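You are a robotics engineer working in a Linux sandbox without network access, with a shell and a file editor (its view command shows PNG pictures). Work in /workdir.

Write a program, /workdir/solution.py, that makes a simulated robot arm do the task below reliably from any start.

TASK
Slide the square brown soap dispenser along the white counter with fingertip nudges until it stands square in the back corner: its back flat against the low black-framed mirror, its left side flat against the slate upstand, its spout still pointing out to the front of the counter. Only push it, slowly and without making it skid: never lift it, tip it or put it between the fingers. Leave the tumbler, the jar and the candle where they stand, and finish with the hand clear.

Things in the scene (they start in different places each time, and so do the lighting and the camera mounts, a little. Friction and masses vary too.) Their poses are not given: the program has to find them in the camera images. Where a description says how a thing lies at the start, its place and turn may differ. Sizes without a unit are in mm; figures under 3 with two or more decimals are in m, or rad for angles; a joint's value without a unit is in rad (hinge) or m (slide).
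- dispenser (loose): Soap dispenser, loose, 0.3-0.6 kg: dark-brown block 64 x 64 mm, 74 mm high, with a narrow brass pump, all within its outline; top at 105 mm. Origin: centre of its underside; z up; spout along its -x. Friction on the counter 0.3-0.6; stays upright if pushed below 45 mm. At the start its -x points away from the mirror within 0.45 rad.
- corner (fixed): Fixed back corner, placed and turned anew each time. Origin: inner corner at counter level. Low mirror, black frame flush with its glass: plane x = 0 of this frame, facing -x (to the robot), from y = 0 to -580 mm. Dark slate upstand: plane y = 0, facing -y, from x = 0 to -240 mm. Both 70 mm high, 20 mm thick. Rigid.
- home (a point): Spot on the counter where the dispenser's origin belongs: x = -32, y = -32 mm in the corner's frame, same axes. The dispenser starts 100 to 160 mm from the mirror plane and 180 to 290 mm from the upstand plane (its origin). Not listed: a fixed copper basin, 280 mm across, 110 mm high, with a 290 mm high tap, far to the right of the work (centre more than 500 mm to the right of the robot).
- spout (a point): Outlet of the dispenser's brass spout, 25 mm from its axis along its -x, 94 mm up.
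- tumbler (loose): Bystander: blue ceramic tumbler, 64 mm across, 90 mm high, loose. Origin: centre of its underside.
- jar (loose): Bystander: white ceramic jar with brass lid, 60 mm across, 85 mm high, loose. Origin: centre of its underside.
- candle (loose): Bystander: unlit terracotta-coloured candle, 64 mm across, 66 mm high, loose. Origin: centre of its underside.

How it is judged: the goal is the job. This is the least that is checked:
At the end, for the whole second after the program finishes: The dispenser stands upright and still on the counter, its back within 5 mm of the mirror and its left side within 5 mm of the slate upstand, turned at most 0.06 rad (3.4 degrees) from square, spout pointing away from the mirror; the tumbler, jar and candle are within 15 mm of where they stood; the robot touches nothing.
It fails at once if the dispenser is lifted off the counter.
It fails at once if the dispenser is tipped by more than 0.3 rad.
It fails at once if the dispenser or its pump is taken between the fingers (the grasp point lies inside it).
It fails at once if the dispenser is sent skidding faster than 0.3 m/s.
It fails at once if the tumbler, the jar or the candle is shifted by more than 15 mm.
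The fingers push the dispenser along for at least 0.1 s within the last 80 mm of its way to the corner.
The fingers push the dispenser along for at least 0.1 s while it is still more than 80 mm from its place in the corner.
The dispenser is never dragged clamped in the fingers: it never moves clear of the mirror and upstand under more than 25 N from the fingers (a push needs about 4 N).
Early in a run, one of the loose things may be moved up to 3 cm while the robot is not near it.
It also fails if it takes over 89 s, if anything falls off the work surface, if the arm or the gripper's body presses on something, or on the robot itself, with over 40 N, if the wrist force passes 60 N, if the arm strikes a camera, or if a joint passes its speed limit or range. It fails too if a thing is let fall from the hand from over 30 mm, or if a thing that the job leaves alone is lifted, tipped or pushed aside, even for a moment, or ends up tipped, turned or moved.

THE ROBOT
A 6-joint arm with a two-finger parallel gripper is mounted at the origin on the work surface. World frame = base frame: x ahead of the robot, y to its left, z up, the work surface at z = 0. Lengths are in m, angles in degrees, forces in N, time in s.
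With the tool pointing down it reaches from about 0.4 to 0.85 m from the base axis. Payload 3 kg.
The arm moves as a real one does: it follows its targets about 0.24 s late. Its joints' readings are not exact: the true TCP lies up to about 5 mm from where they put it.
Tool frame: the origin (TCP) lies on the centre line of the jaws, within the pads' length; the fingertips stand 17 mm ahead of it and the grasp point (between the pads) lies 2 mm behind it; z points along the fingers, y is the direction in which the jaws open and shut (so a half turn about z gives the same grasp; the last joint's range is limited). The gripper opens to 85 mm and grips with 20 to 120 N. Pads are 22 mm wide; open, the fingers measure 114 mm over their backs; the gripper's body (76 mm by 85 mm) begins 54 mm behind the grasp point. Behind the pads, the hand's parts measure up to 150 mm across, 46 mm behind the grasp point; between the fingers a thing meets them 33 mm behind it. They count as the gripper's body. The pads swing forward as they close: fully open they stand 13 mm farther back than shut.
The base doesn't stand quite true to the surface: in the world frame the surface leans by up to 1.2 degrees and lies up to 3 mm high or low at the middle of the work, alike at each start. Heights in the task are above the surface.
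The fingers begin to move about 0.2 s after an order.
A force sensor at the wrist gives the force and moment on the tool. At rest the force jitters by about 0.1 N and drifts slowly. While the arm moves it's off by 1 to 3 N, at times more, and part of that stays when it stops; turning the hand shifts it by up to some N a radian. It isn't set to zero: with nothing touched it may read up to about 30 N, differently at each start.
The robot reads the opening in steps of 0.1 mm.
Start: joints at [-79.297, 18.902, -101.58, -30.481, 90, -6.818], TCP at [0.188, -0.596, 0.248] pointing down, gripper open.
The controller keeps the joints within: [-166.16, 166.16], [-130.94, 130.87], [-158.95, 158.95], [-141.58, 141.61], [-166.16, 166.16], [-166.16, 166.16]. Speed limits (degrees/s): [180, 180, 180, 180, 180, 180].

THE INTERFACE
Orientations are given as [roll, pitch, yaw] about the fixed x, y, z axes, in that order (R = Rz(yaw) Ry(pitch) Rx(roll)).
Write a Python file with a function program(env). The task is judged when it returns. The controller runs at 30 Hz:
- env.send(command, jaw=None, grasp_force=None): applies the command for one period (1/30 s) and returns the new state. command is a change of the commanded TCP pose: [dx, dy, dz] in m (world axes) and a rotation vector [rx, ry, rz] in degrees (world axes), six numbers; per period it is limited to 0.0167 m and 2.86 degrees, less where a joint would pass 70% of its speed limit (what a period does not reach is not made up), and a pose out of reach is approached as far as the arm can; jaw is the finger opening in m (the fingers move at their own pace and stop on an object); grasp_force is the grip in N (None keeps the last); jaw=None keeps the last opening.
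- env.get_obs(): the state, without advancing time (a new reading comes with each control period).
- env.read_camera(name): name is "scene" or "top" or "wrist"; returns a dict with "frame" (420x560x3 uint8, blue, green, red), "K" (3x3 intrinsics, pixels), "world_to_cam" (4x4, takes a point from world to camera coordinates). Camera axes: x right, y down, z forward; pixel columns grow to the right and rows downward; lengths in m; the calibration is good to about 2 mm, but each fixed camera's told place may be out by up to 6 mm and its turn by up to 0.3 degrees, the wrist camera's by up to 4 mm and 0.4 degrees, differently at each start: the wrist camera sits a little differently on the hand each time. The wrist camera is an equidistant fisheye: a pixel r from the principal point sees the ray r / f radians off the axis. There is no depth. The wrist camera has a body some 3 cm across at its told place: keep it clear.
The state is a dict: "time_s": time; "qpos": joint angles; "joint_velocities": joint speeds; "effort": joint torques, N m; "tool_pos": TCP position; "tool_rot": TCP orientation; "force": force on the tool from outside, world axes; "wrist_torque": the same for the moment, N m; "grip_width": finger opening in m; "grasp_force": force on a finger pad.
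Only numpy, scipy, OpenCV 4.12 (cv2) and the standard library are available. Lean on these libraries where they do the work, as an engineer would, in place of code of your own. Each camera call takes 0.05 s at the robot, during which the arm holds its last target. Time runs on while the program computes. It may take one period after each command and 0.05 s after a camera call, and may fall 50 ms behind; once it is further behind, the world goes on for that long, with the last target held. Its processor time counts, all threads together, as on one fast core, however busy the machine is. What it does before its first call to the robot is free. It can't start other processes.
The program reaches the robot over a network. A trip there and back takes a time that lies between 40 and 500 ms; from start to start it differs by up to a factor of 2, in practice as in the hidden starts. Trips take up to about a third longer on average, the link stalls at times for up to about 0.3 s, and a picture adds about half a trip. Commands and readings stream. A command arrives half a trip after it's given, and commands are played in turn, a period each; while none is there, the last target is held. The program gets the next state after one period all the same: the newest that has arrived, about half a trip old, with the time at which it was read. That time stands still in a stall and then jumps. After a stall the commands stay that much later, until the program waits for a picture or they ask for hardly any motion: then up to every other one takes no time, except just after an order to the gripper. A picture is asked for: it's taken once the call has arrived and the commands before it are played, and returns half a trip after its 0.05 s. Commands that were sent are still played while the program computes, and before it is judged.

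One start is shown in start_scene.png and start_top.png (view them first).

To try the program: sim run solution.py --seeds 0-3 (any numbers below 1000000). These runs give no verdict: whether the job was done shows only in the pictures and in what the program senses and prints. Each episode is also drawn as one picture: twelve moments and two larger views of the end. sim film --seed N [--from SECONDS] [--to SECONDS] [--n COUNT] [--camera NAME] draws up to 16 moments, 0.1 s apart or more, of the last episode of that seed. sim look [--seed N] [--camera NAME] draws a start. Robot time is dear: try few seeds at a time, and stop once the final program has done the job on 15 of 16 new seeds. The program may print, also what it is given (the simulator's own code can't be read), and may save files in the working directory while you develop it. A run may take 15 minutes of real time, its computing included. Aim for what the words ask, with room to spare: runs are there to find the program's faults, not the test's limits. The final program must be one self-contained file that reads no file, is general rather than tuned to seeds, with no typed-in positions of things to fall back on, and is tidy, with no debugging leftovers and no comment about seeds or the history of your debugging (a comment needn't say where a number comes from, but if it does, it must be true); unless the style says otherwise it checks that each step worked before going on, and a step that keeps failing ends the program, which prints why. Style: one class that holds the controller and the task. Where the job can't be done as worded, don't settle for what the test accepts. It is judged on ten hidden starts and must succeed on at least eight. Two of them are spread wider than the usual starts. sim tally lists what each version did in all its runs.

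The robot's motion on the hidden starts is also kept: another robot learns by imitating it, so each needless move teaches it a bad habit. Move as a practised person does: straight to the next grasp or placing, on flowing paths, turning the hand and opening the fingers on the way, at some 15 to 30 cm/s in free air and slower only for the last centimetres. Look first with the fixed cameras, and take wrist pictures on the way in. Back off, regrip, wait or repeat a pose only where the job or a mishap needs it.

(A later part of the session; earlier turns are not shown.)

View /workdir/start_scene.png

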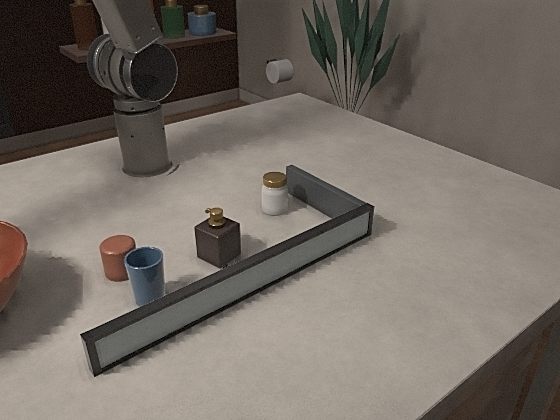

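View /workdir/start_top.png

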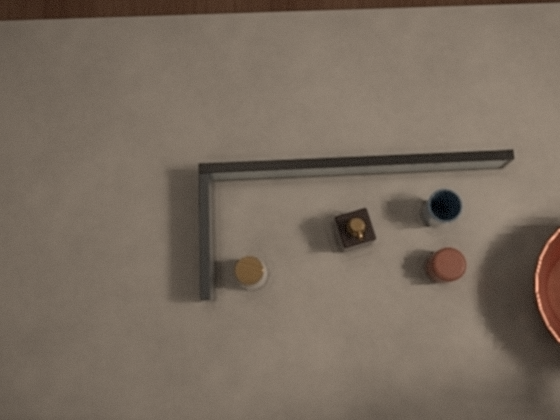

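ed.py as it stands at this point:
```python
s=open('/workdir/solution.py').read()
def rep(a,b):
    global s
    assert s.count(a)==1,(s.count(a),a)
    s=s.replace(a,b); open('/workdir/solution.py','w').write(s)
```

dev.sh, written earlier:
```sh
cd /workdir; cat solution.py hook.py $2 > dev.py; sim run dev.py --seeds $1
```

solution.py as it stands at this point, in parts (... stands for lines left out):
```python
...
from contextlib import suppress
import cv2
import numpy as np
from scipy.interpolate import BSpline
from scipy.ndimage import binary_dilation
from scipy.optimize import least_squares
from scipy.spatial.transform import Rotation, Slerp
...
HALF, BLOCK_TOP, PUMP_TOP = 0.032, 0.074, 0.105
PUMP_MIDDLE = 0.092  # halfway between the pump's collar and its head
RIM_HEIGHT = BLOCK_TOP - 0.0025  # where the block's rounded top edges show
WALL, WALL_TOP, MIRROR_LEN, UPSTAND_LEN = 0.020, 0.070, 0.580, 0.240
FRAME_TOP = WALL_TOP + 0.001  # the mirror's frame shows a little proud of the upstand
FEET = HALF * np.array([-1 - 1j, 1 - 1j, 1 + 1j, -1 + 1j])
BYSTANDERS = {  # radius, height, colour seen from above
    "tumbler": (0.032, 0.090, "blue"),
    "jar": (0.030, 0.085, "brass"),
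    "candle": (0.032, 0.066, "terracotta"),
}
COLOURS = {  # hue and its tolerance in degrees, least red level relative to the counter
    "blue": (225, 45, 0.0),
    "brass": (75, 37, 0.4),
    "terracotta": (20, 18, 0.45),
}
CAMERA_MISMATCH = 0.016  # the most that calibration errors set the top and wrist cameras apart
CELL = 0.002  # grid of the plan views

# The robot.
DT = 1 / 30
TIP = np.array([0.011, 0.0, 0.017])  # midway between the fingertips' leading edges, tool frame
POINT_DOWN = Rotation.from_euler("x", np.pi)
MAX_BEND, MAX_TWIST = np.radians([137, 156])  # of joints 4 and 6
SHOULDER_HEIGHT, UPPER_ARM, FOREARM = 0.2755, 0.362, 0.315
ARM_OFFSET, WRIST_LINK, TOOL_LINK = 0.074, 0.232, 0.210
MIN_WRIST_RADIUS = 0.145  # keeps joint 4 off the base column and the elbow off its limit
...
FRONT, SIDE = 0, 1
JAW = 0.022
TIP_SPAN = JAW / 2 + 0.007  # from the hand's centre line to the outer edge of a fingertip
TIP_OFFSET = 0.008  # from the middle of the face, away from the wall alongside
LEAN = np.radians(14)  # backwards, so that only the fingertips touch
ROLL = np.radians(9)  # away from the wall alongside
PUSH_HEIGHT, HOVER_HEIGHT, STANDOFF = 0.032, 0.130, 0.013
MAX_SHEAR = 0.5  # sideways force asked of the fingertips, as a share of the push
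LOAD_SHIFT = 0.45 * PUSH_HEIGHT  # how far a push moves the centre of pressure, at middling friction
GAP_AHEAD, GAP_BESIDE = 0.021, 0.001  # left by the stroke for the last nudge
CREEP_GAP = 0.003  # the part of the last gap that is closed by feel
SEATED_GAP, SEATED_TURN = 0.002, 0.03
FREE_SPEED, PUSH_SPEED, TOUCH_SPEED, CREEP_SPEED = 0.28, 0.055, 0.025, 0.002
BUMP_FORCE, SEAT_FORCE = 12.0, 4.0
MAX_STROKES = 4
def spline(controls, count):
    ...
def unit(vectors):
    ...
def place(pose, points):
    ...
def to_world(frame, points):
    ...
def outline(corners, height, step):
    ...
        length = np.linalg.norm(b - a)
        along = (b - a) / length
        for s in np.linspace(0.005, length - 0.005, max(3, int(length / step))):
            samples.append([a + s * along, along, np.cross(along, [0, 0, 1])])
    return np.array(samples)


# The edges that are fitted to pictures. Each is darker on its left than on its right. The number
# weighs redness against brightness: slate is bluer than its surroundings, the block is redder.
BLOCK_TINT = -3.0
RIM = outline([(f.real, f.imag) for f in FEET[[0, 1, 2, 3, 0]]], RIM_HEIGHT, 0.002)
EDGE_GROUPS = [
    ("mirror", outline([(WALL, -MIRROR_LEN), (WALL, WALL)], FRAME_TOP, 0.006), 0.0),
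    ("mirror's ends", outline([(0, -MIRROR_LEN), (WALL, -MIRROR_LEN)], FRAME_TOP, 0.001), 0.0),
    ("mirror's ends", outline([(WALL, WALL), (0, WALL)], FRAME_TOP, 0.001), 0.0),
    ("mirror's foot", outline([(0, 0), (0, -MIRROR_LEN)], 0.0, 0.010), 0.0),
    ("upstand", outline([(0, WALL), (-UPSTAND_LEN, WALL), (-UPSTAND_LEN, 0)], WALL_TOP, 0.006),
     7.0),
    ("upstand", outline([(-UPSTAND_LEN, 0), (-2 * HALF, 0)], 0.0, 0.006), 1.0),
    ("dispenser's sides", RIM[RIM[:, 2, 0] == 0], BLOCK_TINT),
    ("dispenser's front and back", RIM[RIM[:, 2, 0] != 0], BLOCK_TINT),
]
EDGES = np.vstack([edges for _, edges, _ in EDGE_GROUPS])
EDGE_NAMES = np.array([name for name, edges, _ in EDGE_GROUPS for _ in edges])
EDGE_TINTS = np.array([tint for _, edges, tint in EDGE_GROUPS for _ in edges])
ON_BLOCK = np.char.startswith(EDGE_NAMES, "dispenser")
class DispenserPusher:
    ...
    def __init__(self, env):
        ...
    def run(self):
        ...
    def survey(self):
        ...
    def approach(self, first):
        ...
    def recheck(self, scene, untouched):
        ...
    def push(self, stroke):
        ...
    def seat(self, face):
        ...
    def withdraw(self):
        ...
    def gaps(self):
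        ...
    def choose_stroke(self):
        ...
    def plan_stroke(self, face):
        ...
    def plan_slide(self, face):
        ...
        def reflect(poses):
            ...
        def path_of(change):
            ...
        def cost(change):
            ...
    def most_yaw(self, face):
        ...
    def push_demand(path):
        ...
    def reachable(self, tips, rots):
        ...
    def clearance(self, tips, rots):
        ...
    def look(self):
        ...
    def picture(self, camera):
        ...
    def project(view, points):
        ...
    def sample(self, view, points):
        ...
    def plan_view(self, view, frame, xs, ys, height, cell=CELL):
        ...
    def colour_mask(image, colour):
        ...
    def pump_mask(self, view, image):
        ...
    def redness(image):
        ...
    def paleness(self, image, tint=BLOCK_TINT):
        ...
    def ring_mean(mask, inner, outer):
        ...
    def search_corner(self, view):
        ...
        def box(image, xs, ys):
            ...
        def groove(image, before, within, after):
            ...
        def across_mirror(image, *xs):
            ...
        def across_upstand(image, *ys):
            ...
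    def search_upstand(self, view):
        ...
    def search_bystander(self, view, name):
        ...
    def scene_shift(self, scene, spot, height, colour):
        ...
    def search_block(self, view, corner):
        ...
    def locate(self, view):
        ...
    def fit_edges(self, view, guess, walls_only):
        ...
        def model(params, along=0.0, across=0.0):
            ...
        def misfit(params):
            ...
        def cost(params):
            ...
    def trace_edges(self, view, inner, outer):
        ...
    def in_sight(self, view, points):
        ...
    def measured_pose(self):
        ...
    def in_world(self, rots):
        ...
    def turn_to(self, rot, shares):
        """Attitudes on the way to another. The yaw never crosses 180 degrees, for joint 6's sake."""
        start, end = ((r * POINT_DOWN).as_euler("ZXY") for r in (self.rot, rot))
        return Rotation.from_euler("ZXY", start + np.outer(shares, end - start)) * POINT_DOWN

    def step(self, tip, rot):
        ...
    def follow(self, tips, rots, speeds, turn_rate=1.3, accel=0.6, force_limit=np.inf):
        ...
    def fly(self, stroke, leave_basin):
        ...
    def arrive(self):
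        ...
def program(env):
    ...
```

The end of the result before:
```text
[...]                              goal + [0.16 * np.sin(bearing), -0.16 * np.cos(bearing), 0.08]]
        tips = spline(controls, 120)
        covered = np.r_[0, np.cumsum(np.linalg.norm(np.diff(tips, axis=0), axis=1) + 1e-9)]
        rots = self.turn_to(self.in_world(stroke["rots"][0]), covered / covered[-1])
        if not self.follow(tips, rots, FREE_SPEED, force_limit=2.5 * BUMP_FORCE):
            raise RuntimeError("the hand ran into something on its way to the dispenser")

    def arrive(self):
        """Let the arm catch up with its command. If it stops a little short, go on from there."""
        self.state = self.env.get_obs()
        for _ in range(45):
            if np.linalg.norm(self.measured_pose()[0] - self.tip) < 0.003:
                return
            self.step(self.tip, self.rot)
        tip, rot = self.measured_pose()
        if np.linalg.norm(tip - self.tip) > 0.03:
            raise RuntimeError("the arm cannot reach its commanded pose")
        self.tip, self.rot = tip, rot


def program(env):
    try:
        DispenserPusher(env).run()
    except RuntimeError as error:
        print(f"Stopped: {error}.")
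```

```bash
cd /workdir; python3 - <<'E'
from ed import rep
rep("""Attitudes on the way to another. The yaw never crosses 180 degrees, for joint 6's sake.""","""Attitudes on the way to another. For joint 6's sake the yaw never wraps around.""")
rep("""# The edges that are fitted to pictures. Each is darker on its left than on its right. The number
# weighs""","""# The edges that are fitted to pictures. Each is darker on its left than on its right. Its tint
# weighs""")
rep("# the most that calibration errors set the top and wrist cameras apart","# allowed for calibration errors between the top and wrist cameras")
E
cat > h1.py <<'E'

def survey(s):
    DispenserPusher.survey(s);sc,c,b,by=s.first_look;d=np.array([.02,.022]) if b[2]<0 else np.array([-.018,-.024])
    T=np.eye(4);T[:3,3]=-(to_world(c,np.r_[d,0])-c[:3]);s.block=b+np.r_[d,0];s.bystanders={k:v+d for k,v in by.items()}
    s.first_look=dict(sc,world_to_cam=sc['world_to_cam']@T),c,s.block,dict(s.bystanders)
Dev.survey=survey
E
cat > h2.py <<'E'

def slide(s,face):
    p,ok=DispenserPusher.plan_slide(s,face);return p,ok and not(face==SIDE and s.gaps()[0]>.05)
Dev.plan_slide=slide
E
sh dev.sh 30-31 h1.py | grep -v drawn; sh dev.sh 21 h2.py
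```

```text
seed 30: ran (19.62 s, 0.7 s of it while the program computed)
  peaks (forces smoothed over 0.04 s; joint_speed as a share of its limit): {'wrist_N': 8.64, 'joint_speed': 0.32}
  printed:
    1.2 top [ 0.5801  0.1472 -0.0033  0.0002  0.0037  0.0608] gaps [102.6 192.1] 0.116 tip [0. 0. 0.]
       plan 1 True [-0.033 -0.053 -0.   ] [[-214, -464], [-106, -460], [-188, -86]]
    5.1 wrist [ 0.5831  0.1476 -0.0057 -0.0002  0.0047  0.065 ] gaps [102.7 193.3] 0.111 tip [-159.7 -293.9  133. ]
       plan 1 True [-0.033 -0.053 -0.   ] [[-196, -440], [-88, -436], [-170, -64]]
    12.2 wrist [ 0.5873  0.1439 -0.0061 -0.003   0.0086  0.0462] gaps [ 4.8 21.1] 0.009 tip [-43.8 -83.8  32.5]
       stop t 15.9: cmd-home [2.  1.5] meas-home [ 2.  -0.1]
    18.1 wrist [ 0.5861  0.1434 -0.0059 -0.0027  0.011   0.0515] gaps [-0.3 -0.5] 0.002 tip [-36.  -75.1 129.5]
    Stroke 1: -0.3 mm from the mirror, -0.5 mm from the upstand, turned 0.002 rad.
    Done: the dispenser stands square in the corner.
    /workdir/data/r044.pkl
    qmin [ -79.   -4. -150. -123.   90. -139.]
seed 31: ran (20.37 s, 0.51 s of it while the program computed)
  peaks (forces smoothed over 0.04 s; joint_speed as a share of its limit): {'wrist_N': 8.84, 'joint_speed': 0.3}
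  printed:
    1.2 top [ 0.6899  0.1773 -0.0003 -0.0001  0.007   0.0284] gaps [ 68.5 223.9] 0.434 tip [0. 0. 0.]
       plan 1 True [-0.033 -0.053 -0.   ] [[-194, -92], [-198, -466], [-112, -474]]
    5.4 wrist [ 0.6845  0.1774 -0.0038 -0.0011  0.0053  0.0307] gaps [ 69.9 224.2] 0.423 tip [-102.  -324.9  134.3]
       plan 1 True [-0.033 -0.053 -0.   ] [[-178, -66], [-180, -442], [-94, -450]]
    13.1 wrist [ 0.6878  0.1751 -0.0051 -0.0037  0.0065  0.0151] gaps [ 3.1 17.8] 0.004 tip [-43.  -84.   33.6]
       stop t 16.5: cmd-home [2.  1.4] meas-home [ 2.  -0.1]
    19.0 wrist [ 0.6871  0.1741 -0.0048 -0.002   0.0089  0.019 ] gaps [ 0.2 -0.8] 0.005 tip [-37.2 -78.2 129.7]
    Stroke 1: 0.2 mm from the mirror, -0.8 mm from the upstand, turned 0.005 rad.
    Done: the dispenser stands square in the corner.
    /workdir/data/r043.pkl
    qmin [ -79.    2. -129.  -96.   90. -146.]
2 run
seed 21: ran (32.07 s, 0.94 s of it while the program computed)
  peaks (forces smoothed over 0.04 s; joint_speed as a share of its limit): {'wrist_N': 23.16, 'joint_speed': 0.43}
  printed:
    1.5 top [ 0.6934  0.2069 -0.0003 -0.0025  0.0051 -0.0593] gaps [ 69.4 183.2] 0.155 tip [0. 0. 0.]
       plan 0 True [-0.053 -0.201  0.   ] [[-190, -440], [-96, -454], [-168, -70]]
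    6.1 wrist [ 0.6902  0.1969 -0.0068 -0.0079  0.0147 -0.0575] gaps [ 71.9 183.7] 0.147 tip [-143.7 -220.7  134.7]
       plan 0 True [-0.053 -0.2    0.   ] [[-190, -440], [-96, -454], [-168, -70]]
    10.5 wrist [ 0.6898  0.1998 -0.0058 -0.0119  0.0143 -0.0583] gaps [ 19.  168.3] 0.005 tip [ -84.  -211.7   30.7]
       stop t 13.6: cmd-home [   0.7 -168.3] meas-home [  -0.6 -168.5]
    16.3 wrist [ 0.6895  0.1957 -0.0066 -0.0141  0.0174 -0.0617] gaps [ -0.4 165.3] -0.005 tip [ -79.1 -209.3  127. ]
    Stroke 1: -0.4 mm from the mirror, 165.3 mm from the upstand, turned -0.005 rad.
       plan 1 True [-0.032 -0.053 -0.   ] [[-190, -440], [-96, -454], [-168, -70]]
    18.9 wrist [ 0.689   0.1955 -0.007  -0.0152  0.015  -0.0623] gaps [ -0.1 162.5] -0.002 tip [ -39.1 -242.3  130.9]
       plan 1 True [-0.032 -0.053 -0.   ] [[-190, -440], [-96, -454], [-168, -70]]
    24.6 wrist [ 0.69    0.1987 -0.0058 -0.0161  0.0119 -0.0639] gaps [ 0.2 24. ] -0.002 tip [-40.3 -88.8  31.4]
       stop t 28.0: cmd-home [2.  0.9] meas-home [ 2.3 -0.8]
    30.6 wrist [ 0.6884  0.1965 -0.0029 -0.0188  0.0114 -0.0604] gaps [-0.8 -1.4] -0.002 tip [-37.2 -77.8 125.3]
    Stroke 2: -0.8 mm from the mirror, -1.4 mm from the upstand, turned -0.002 rad.
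    Done: the dispenser stands square in the corner.
    /workdir/data/r045.pkl
    qmin [ -79.   -6. -139. -102.   90. -103.]
seed 21 drawn, picture: /workdir/pics/film_45_21.png
1 run
```

```bash
cd /workdir; sim run solution.py --seeds 500-507 | tee f1.txt | sed 's/peaks.*limit)://' | grep -v -e printed -e drawn
```

```text
seed 500: ran (19.95 s, 0.6 s of it while the program computed)
   {'wrist_N': 9.96, 'joint_speed': 0.31}
    Stroke 1: -0.8 mm from the mirror, -1.1 mm from the upstand, turned 0.000 rad.
    Done: the dispenser stands square in the corner.
seed 501: ran (21.12 s, 0.51 s of it while the program computed)
   {'wrist_N': 9.29, 'joint_speed': 0.3}
    Stroke 1: -0.3 mm from the mirror, -0.9 mm from the upstand, turned 0.010 rad.
    Done: the dispenser stands square in the corner.
seed 502: ran (20.65 s, 0.65 s of it while the program computed)
   {'wrist_N': 12.94, 'joint_speed': 0.28}
    Stroke 1: 0.3 mm from the mirror, -0.4 mm from the upstand, turned -0.000 rad.
    Done: the dispenser stands square in the corner.
seed 503: ran (20.17 s, 0.52 s of it while the program computed)
   {'wrist_N': 8.84, 'joint_speed': 0.31}
    Stroke 1: -0.2 mm from the mirror, -1.2 mm from the upstand, turned -0.000 rad.
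    Done: the dispenser stands square in the corner.
seed 504: ran (20.71 s, 0.53 s of it while the program computed)
   {'wrist_N': 8.49, 'joint_speed': 0.28}
    Stroke 1: -0.4 mm from the mirror, -1.1 mm from the upstand, turned 0.006 rad.
    Done: the dispenser stands square in the corner.
seed 505: ran (20.48 s, 0.56 s of it while the program computed)
   {'wrist_N': 9.13, 'joint_speed': 0.29}
    Stroke 1: -0.3 mm from the mirror, -1.1 mm from the upstand, turned 0.005 rad.
    Done: the dispenser stands square in the corner.
seed 506: ran (19.39 s, 0.39 s of it while the program computed)
   {'wrist_N': 9.87, 'joint_speed': 0.31}
    Stroke 1: 0.1 mm from the mirror, -0.7 mm from the upstand, turned -0.001 rad.
    Done: the dispenser stands square in the corner.
seed 507: ran (19.92 s, 0.48 s of it while the program computed)
   {'wrist_N': 12.26, 'joint_speed': 0.29}
    Stroke 1: -0.9 mm from the mirror, -1.4 mm from the upstand, turned 0.005 rad.
    Done: the dispenser stands square in the corner.
8 run
```

```bash
cd /workdir; sim run solution.py --seeds 508-515 | tee f2.txt | sed 's/peaks.*limit)://' | grep -v -e printed -e drawn; sim tally; python3 - <<'E'
import cv2,numpy as np
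F=[l.split()[-1] for f in ('f1.txt','f2.txt') for l in open(f) if 'drawn' in l];print(len(F))
I=[cv2.resize(cv2.imread(f)[675:1035],None,fx=.7,fy=.7,interpolation=cv2.INTER_AREA) for f in F]
if len(I)%2:I.append(I[0]*0)
cv2.imwrite('m.png',np.vstack([np.hstack(I[i:i+2]) for i in range(0,len(I),2)]))
E
cp $(sim film --seed 502 --from 1 --to 20 --n 16 --camera scene | awk '{print $NF}') n.png
```

View /workdir/m.png

View /workdir/n.png

```text
seed 508: ran (20.12 s, 0.4 s of it while the program computed)
   {'wrist_N': 10.34, 'joint_speed': 0.31}
    Stroke 1: -0.8 mm from the mirror, -1.0 mm from the upstand, turned 0.010 rad.
    Done: the dispenser stands square in the corner.
seed 509: ran (19.36 s, 0.51 s of it while the program computed)
   {'wrist_N': 11.09, 'joint_speed': 0.28}
    Stroke 1: -0.4 mm from the mirror, -0.7 mm from the upstand, turned 0.005 rad.
    Done: the dispenser stands square in the corner.
seed 510: ran (22.18 s, 0.54 s of it while the program computed)
   {'wrist_N': 11.84, 'joint_speed': 0.31}
    Stroke 1: 0.0 mm from the mirror, -0.5 mm from the upstand, turned 0.009 rad.
    Done: the dispenser stands square in the corner.
seed 511: ran (20.42 s, 0.45 s of it while the program computed)
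   {'wrist_N': 8.04, 'joint_speed': 0.3}
    Stroke 1: -0.1 mm from the mirror, -0.8 mm from the upstand, turned -0.004 rad.
    Done: the dispenser stands square in the corner.
seed 512: ran (18.84 s, 0.37 s of it while the program computed)
   {'wrist_N': 10.72, 'joint_speed': 0.47}
    Stroke 1: -0.6 mm from the mirror, -1.4 mm from the upstand, turned 0.006 rad.
    Done: the dispenser stands square in the corner.
seed 513: ran (19.05 s, 0.62 s of it while the program computed)
   {'wrist_N': 10.32, 'joint_speed': 0.21}
    Stroke 1: -1.1 mm from the mirror, -1.6 mm from the upstand, turned 0.001 rad.
    Done: the dispenser stands square in the corner.
seed 514: ran (19.57 s, 0.6 s of it while the program computed)
   {'wrist_N': 10.57, 'joint_speed': 0.27}
    Stroke 1: -0.3 mm from the mirror, -1.0 mm from the upstand, turned -0.003 rad.
    Done: the dispenser stands square in the corner.
seed 515: ran (18.22 s, 0.48 s of it while the program computed)
   {'wrist_N': 9.02, 'joint_speed': 0.29}
    Stroke 1: -0.9 mm from the mirror, -1.1 mm from the upstand, turned -0.003 rad.
    Done: the dispenser stands square in the corner.
8 run
versions 1-1: 2 runs
version 2, ex.py: 1 runs, on seeds 11; peak wrist force 54 N, highest fall 0 mm, largest shift of a thing to be left alone 0 mm
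version 3, dev.py: 4 runs, on seeds 0-3; peak wrist force 61 N, highest fall 12 mm, largest shift of a thing to be left alone 0 mm
version 4, dev.py: 4 runs, on seeds 0-3; peak wrist force 15 N, highest fall 0 mm, largest shift of a thing to be left alone 0 mm
version 5, dev.py: 6 runs, on seeds 4-9; peak wrist force 0 N, highest fall 0 mm, largest shift of a thing to be left alone 0 mm
version 6, dev.py: 6 runs, on seeds 4-9; peak wrist force 20 N, highest fall 0 mm, largest shift of a thing to be left alone 0 mm
version 7, dev.py: 2 runs, on seeds 5-6; peak wrist force 11 N, highest fall 0 mm, largest shift of a thing to be left alone 0 mm
version 8, dev.py: 8 runs, on seeds 20-27; peak wrist force 60 N, highest fall 0 mm, largest shift of a thing to be left alone 0 mm
version 9, dev.py: 3 runs, on seeds 23-25; peak wrist force 60 N, highest fall 0 mm, largest shift of a thing to be left alone 0 mm
version 10, dev.py: 6 runs, on seeds 23,102,108,129,132,143; peak wrist force 11 N, highest fall 0 mm, largest shift of a thing to be left alone 0 mm
version 11, dev.py: 2 runs, on seeds 30-31; peak wrist force 9 N, highest fall 0 mm, largest shift of a thing to be left alone 0 mm
version 12, dev.py: 1 runs, on seeds 21; peak wrist force 23 N, highest fall 0 mm, largest shift of a thing to be left alone 0 mm
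version 13, solution.py as it stands: 16 runs, on seeds 500-515; peak wrist force 13 N, highest fall 0 mm, largest shift of a thing to be left alone 0 mm
16
```

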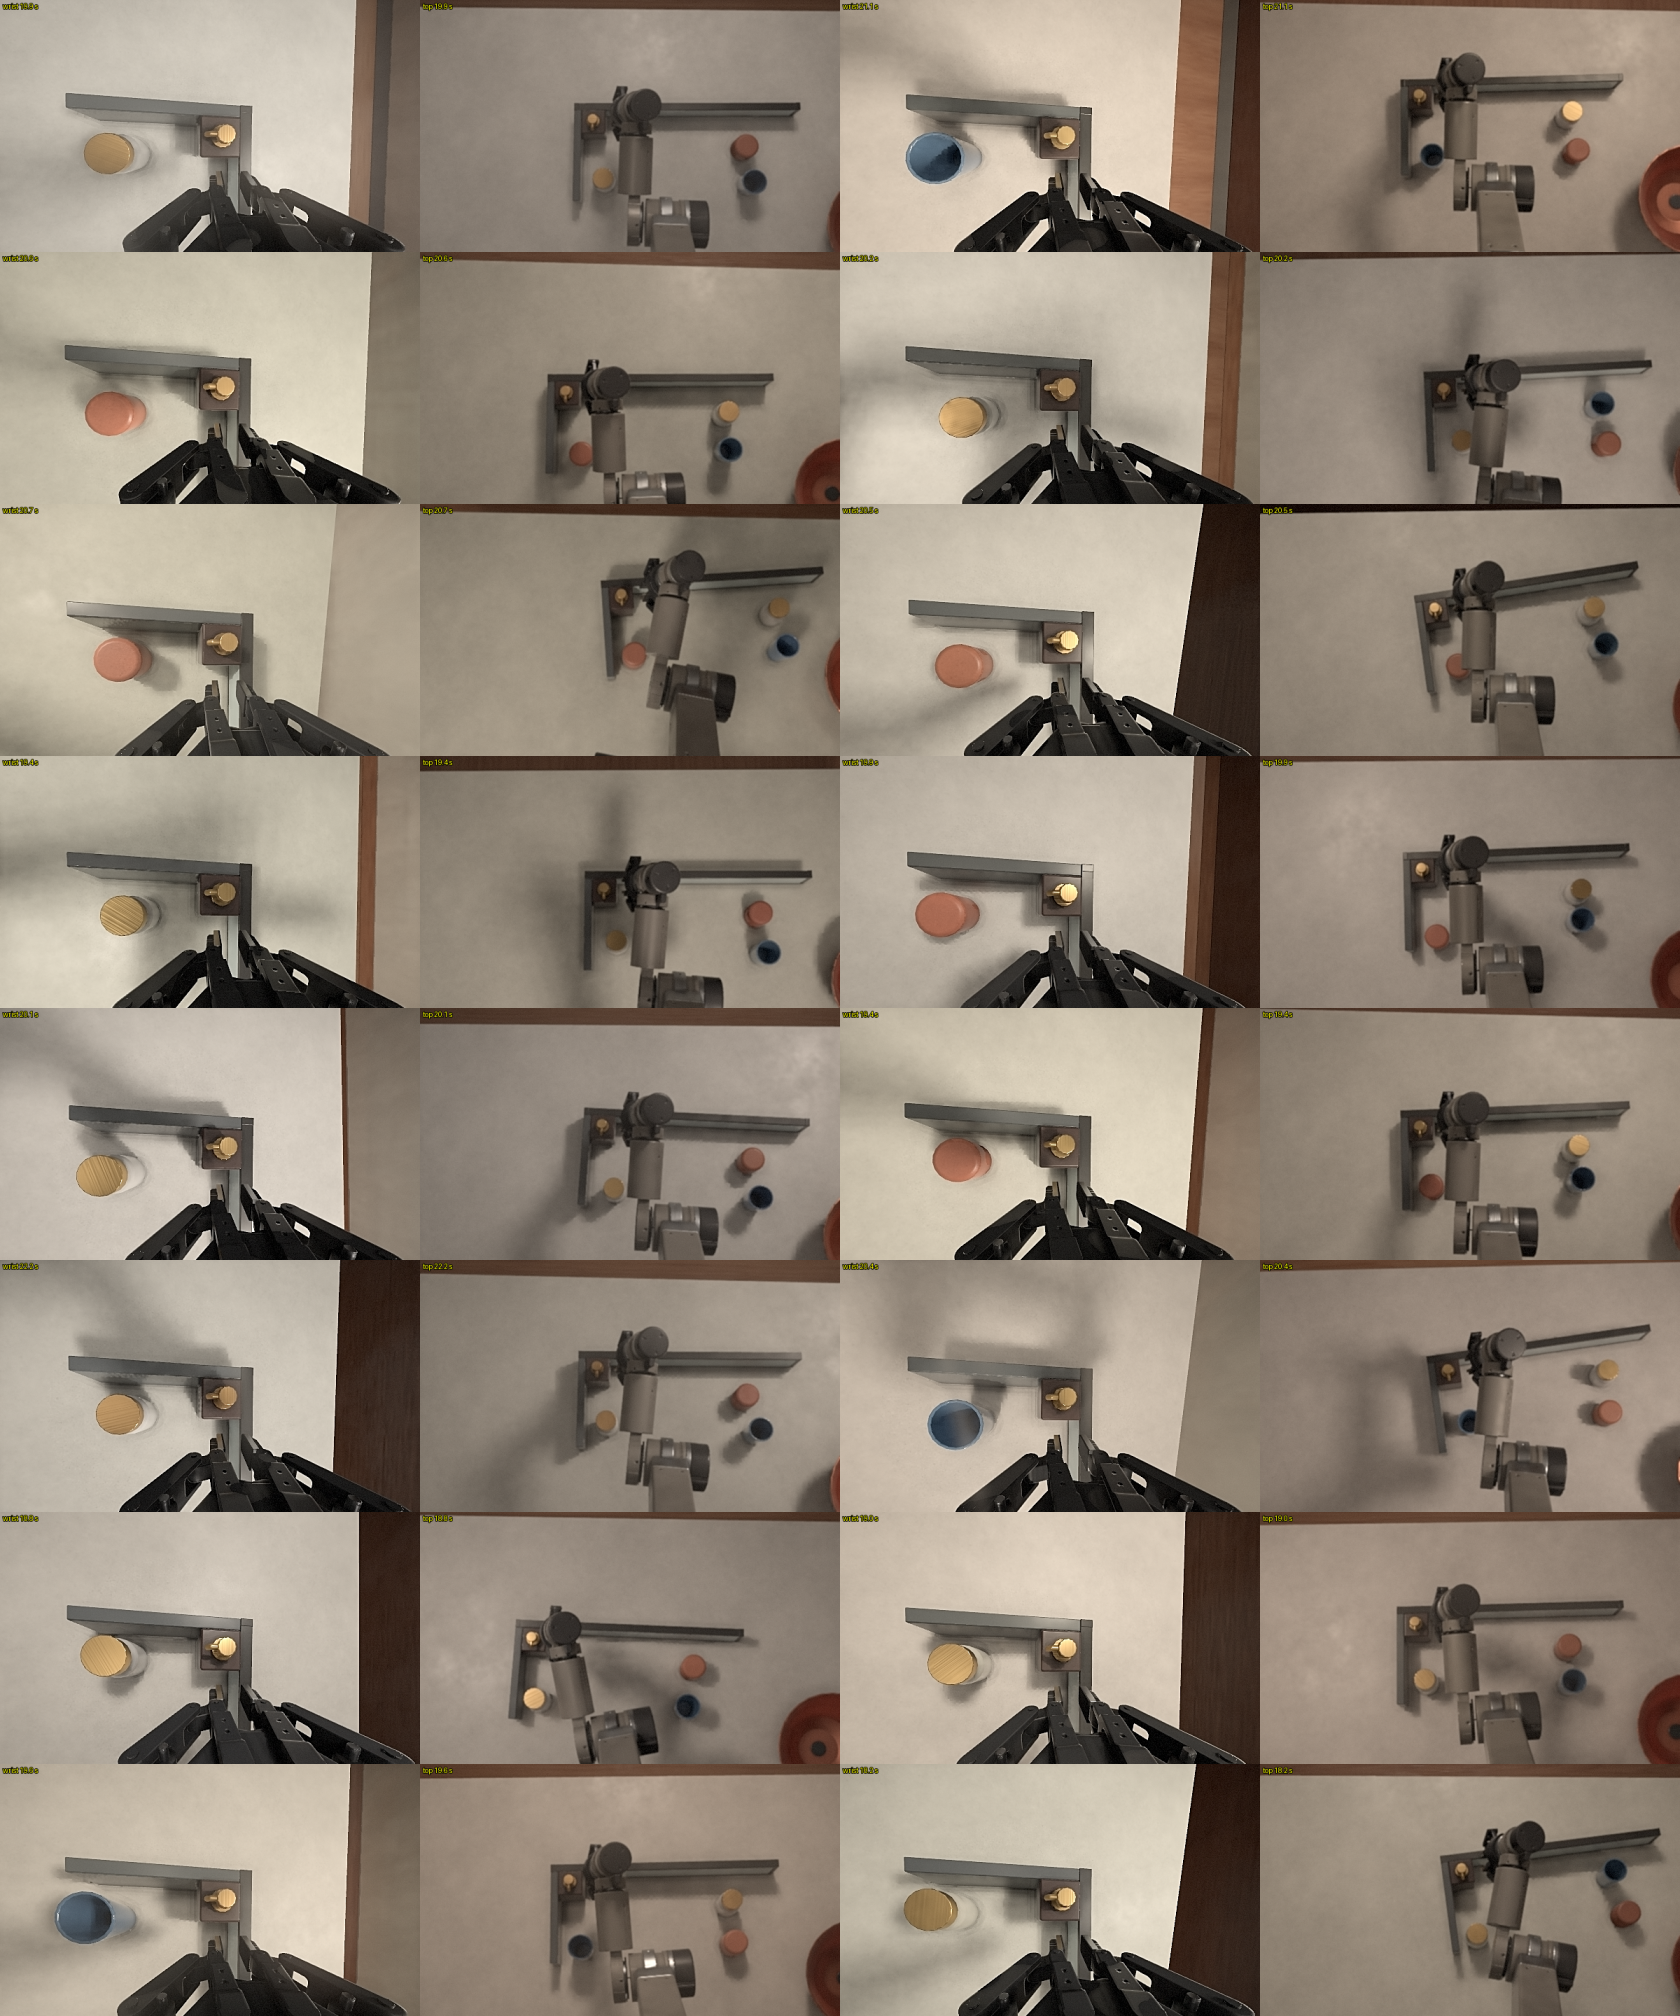

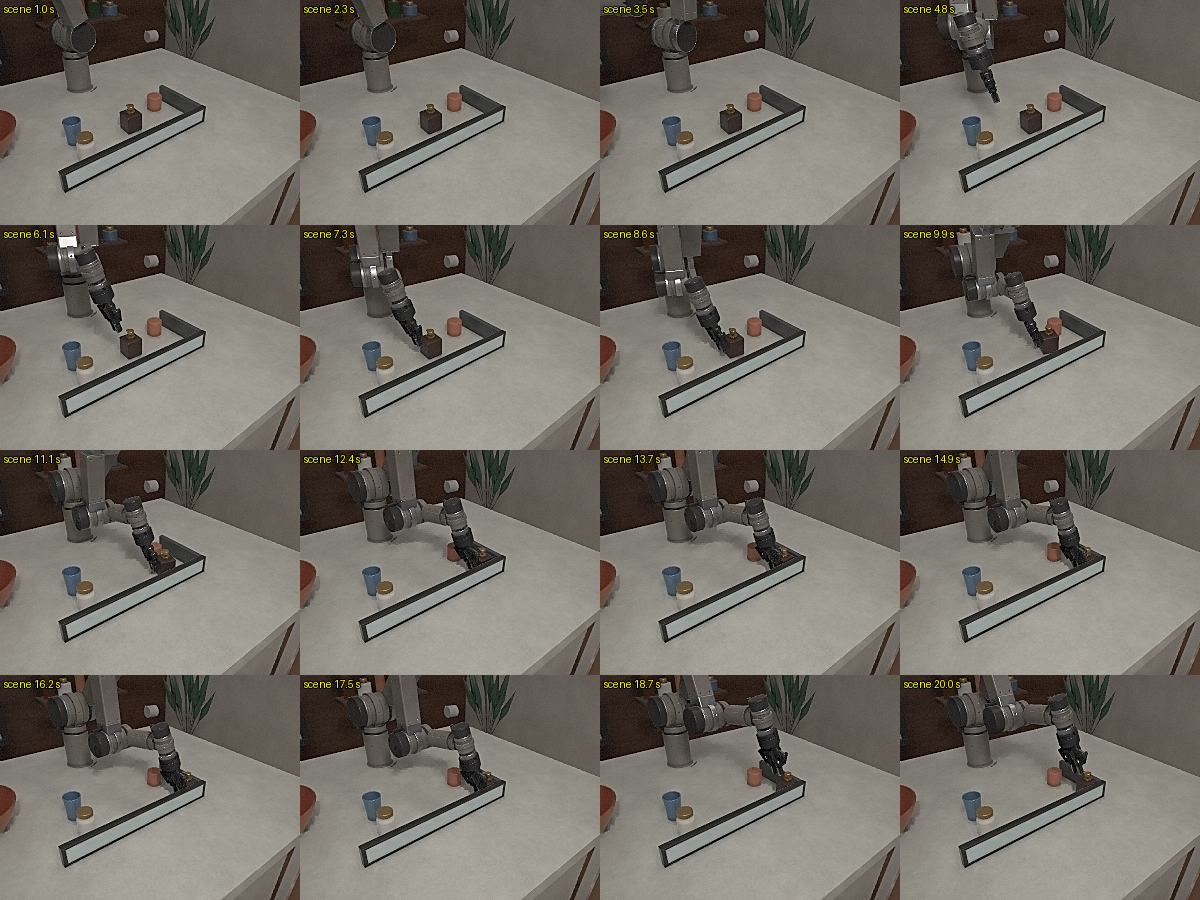

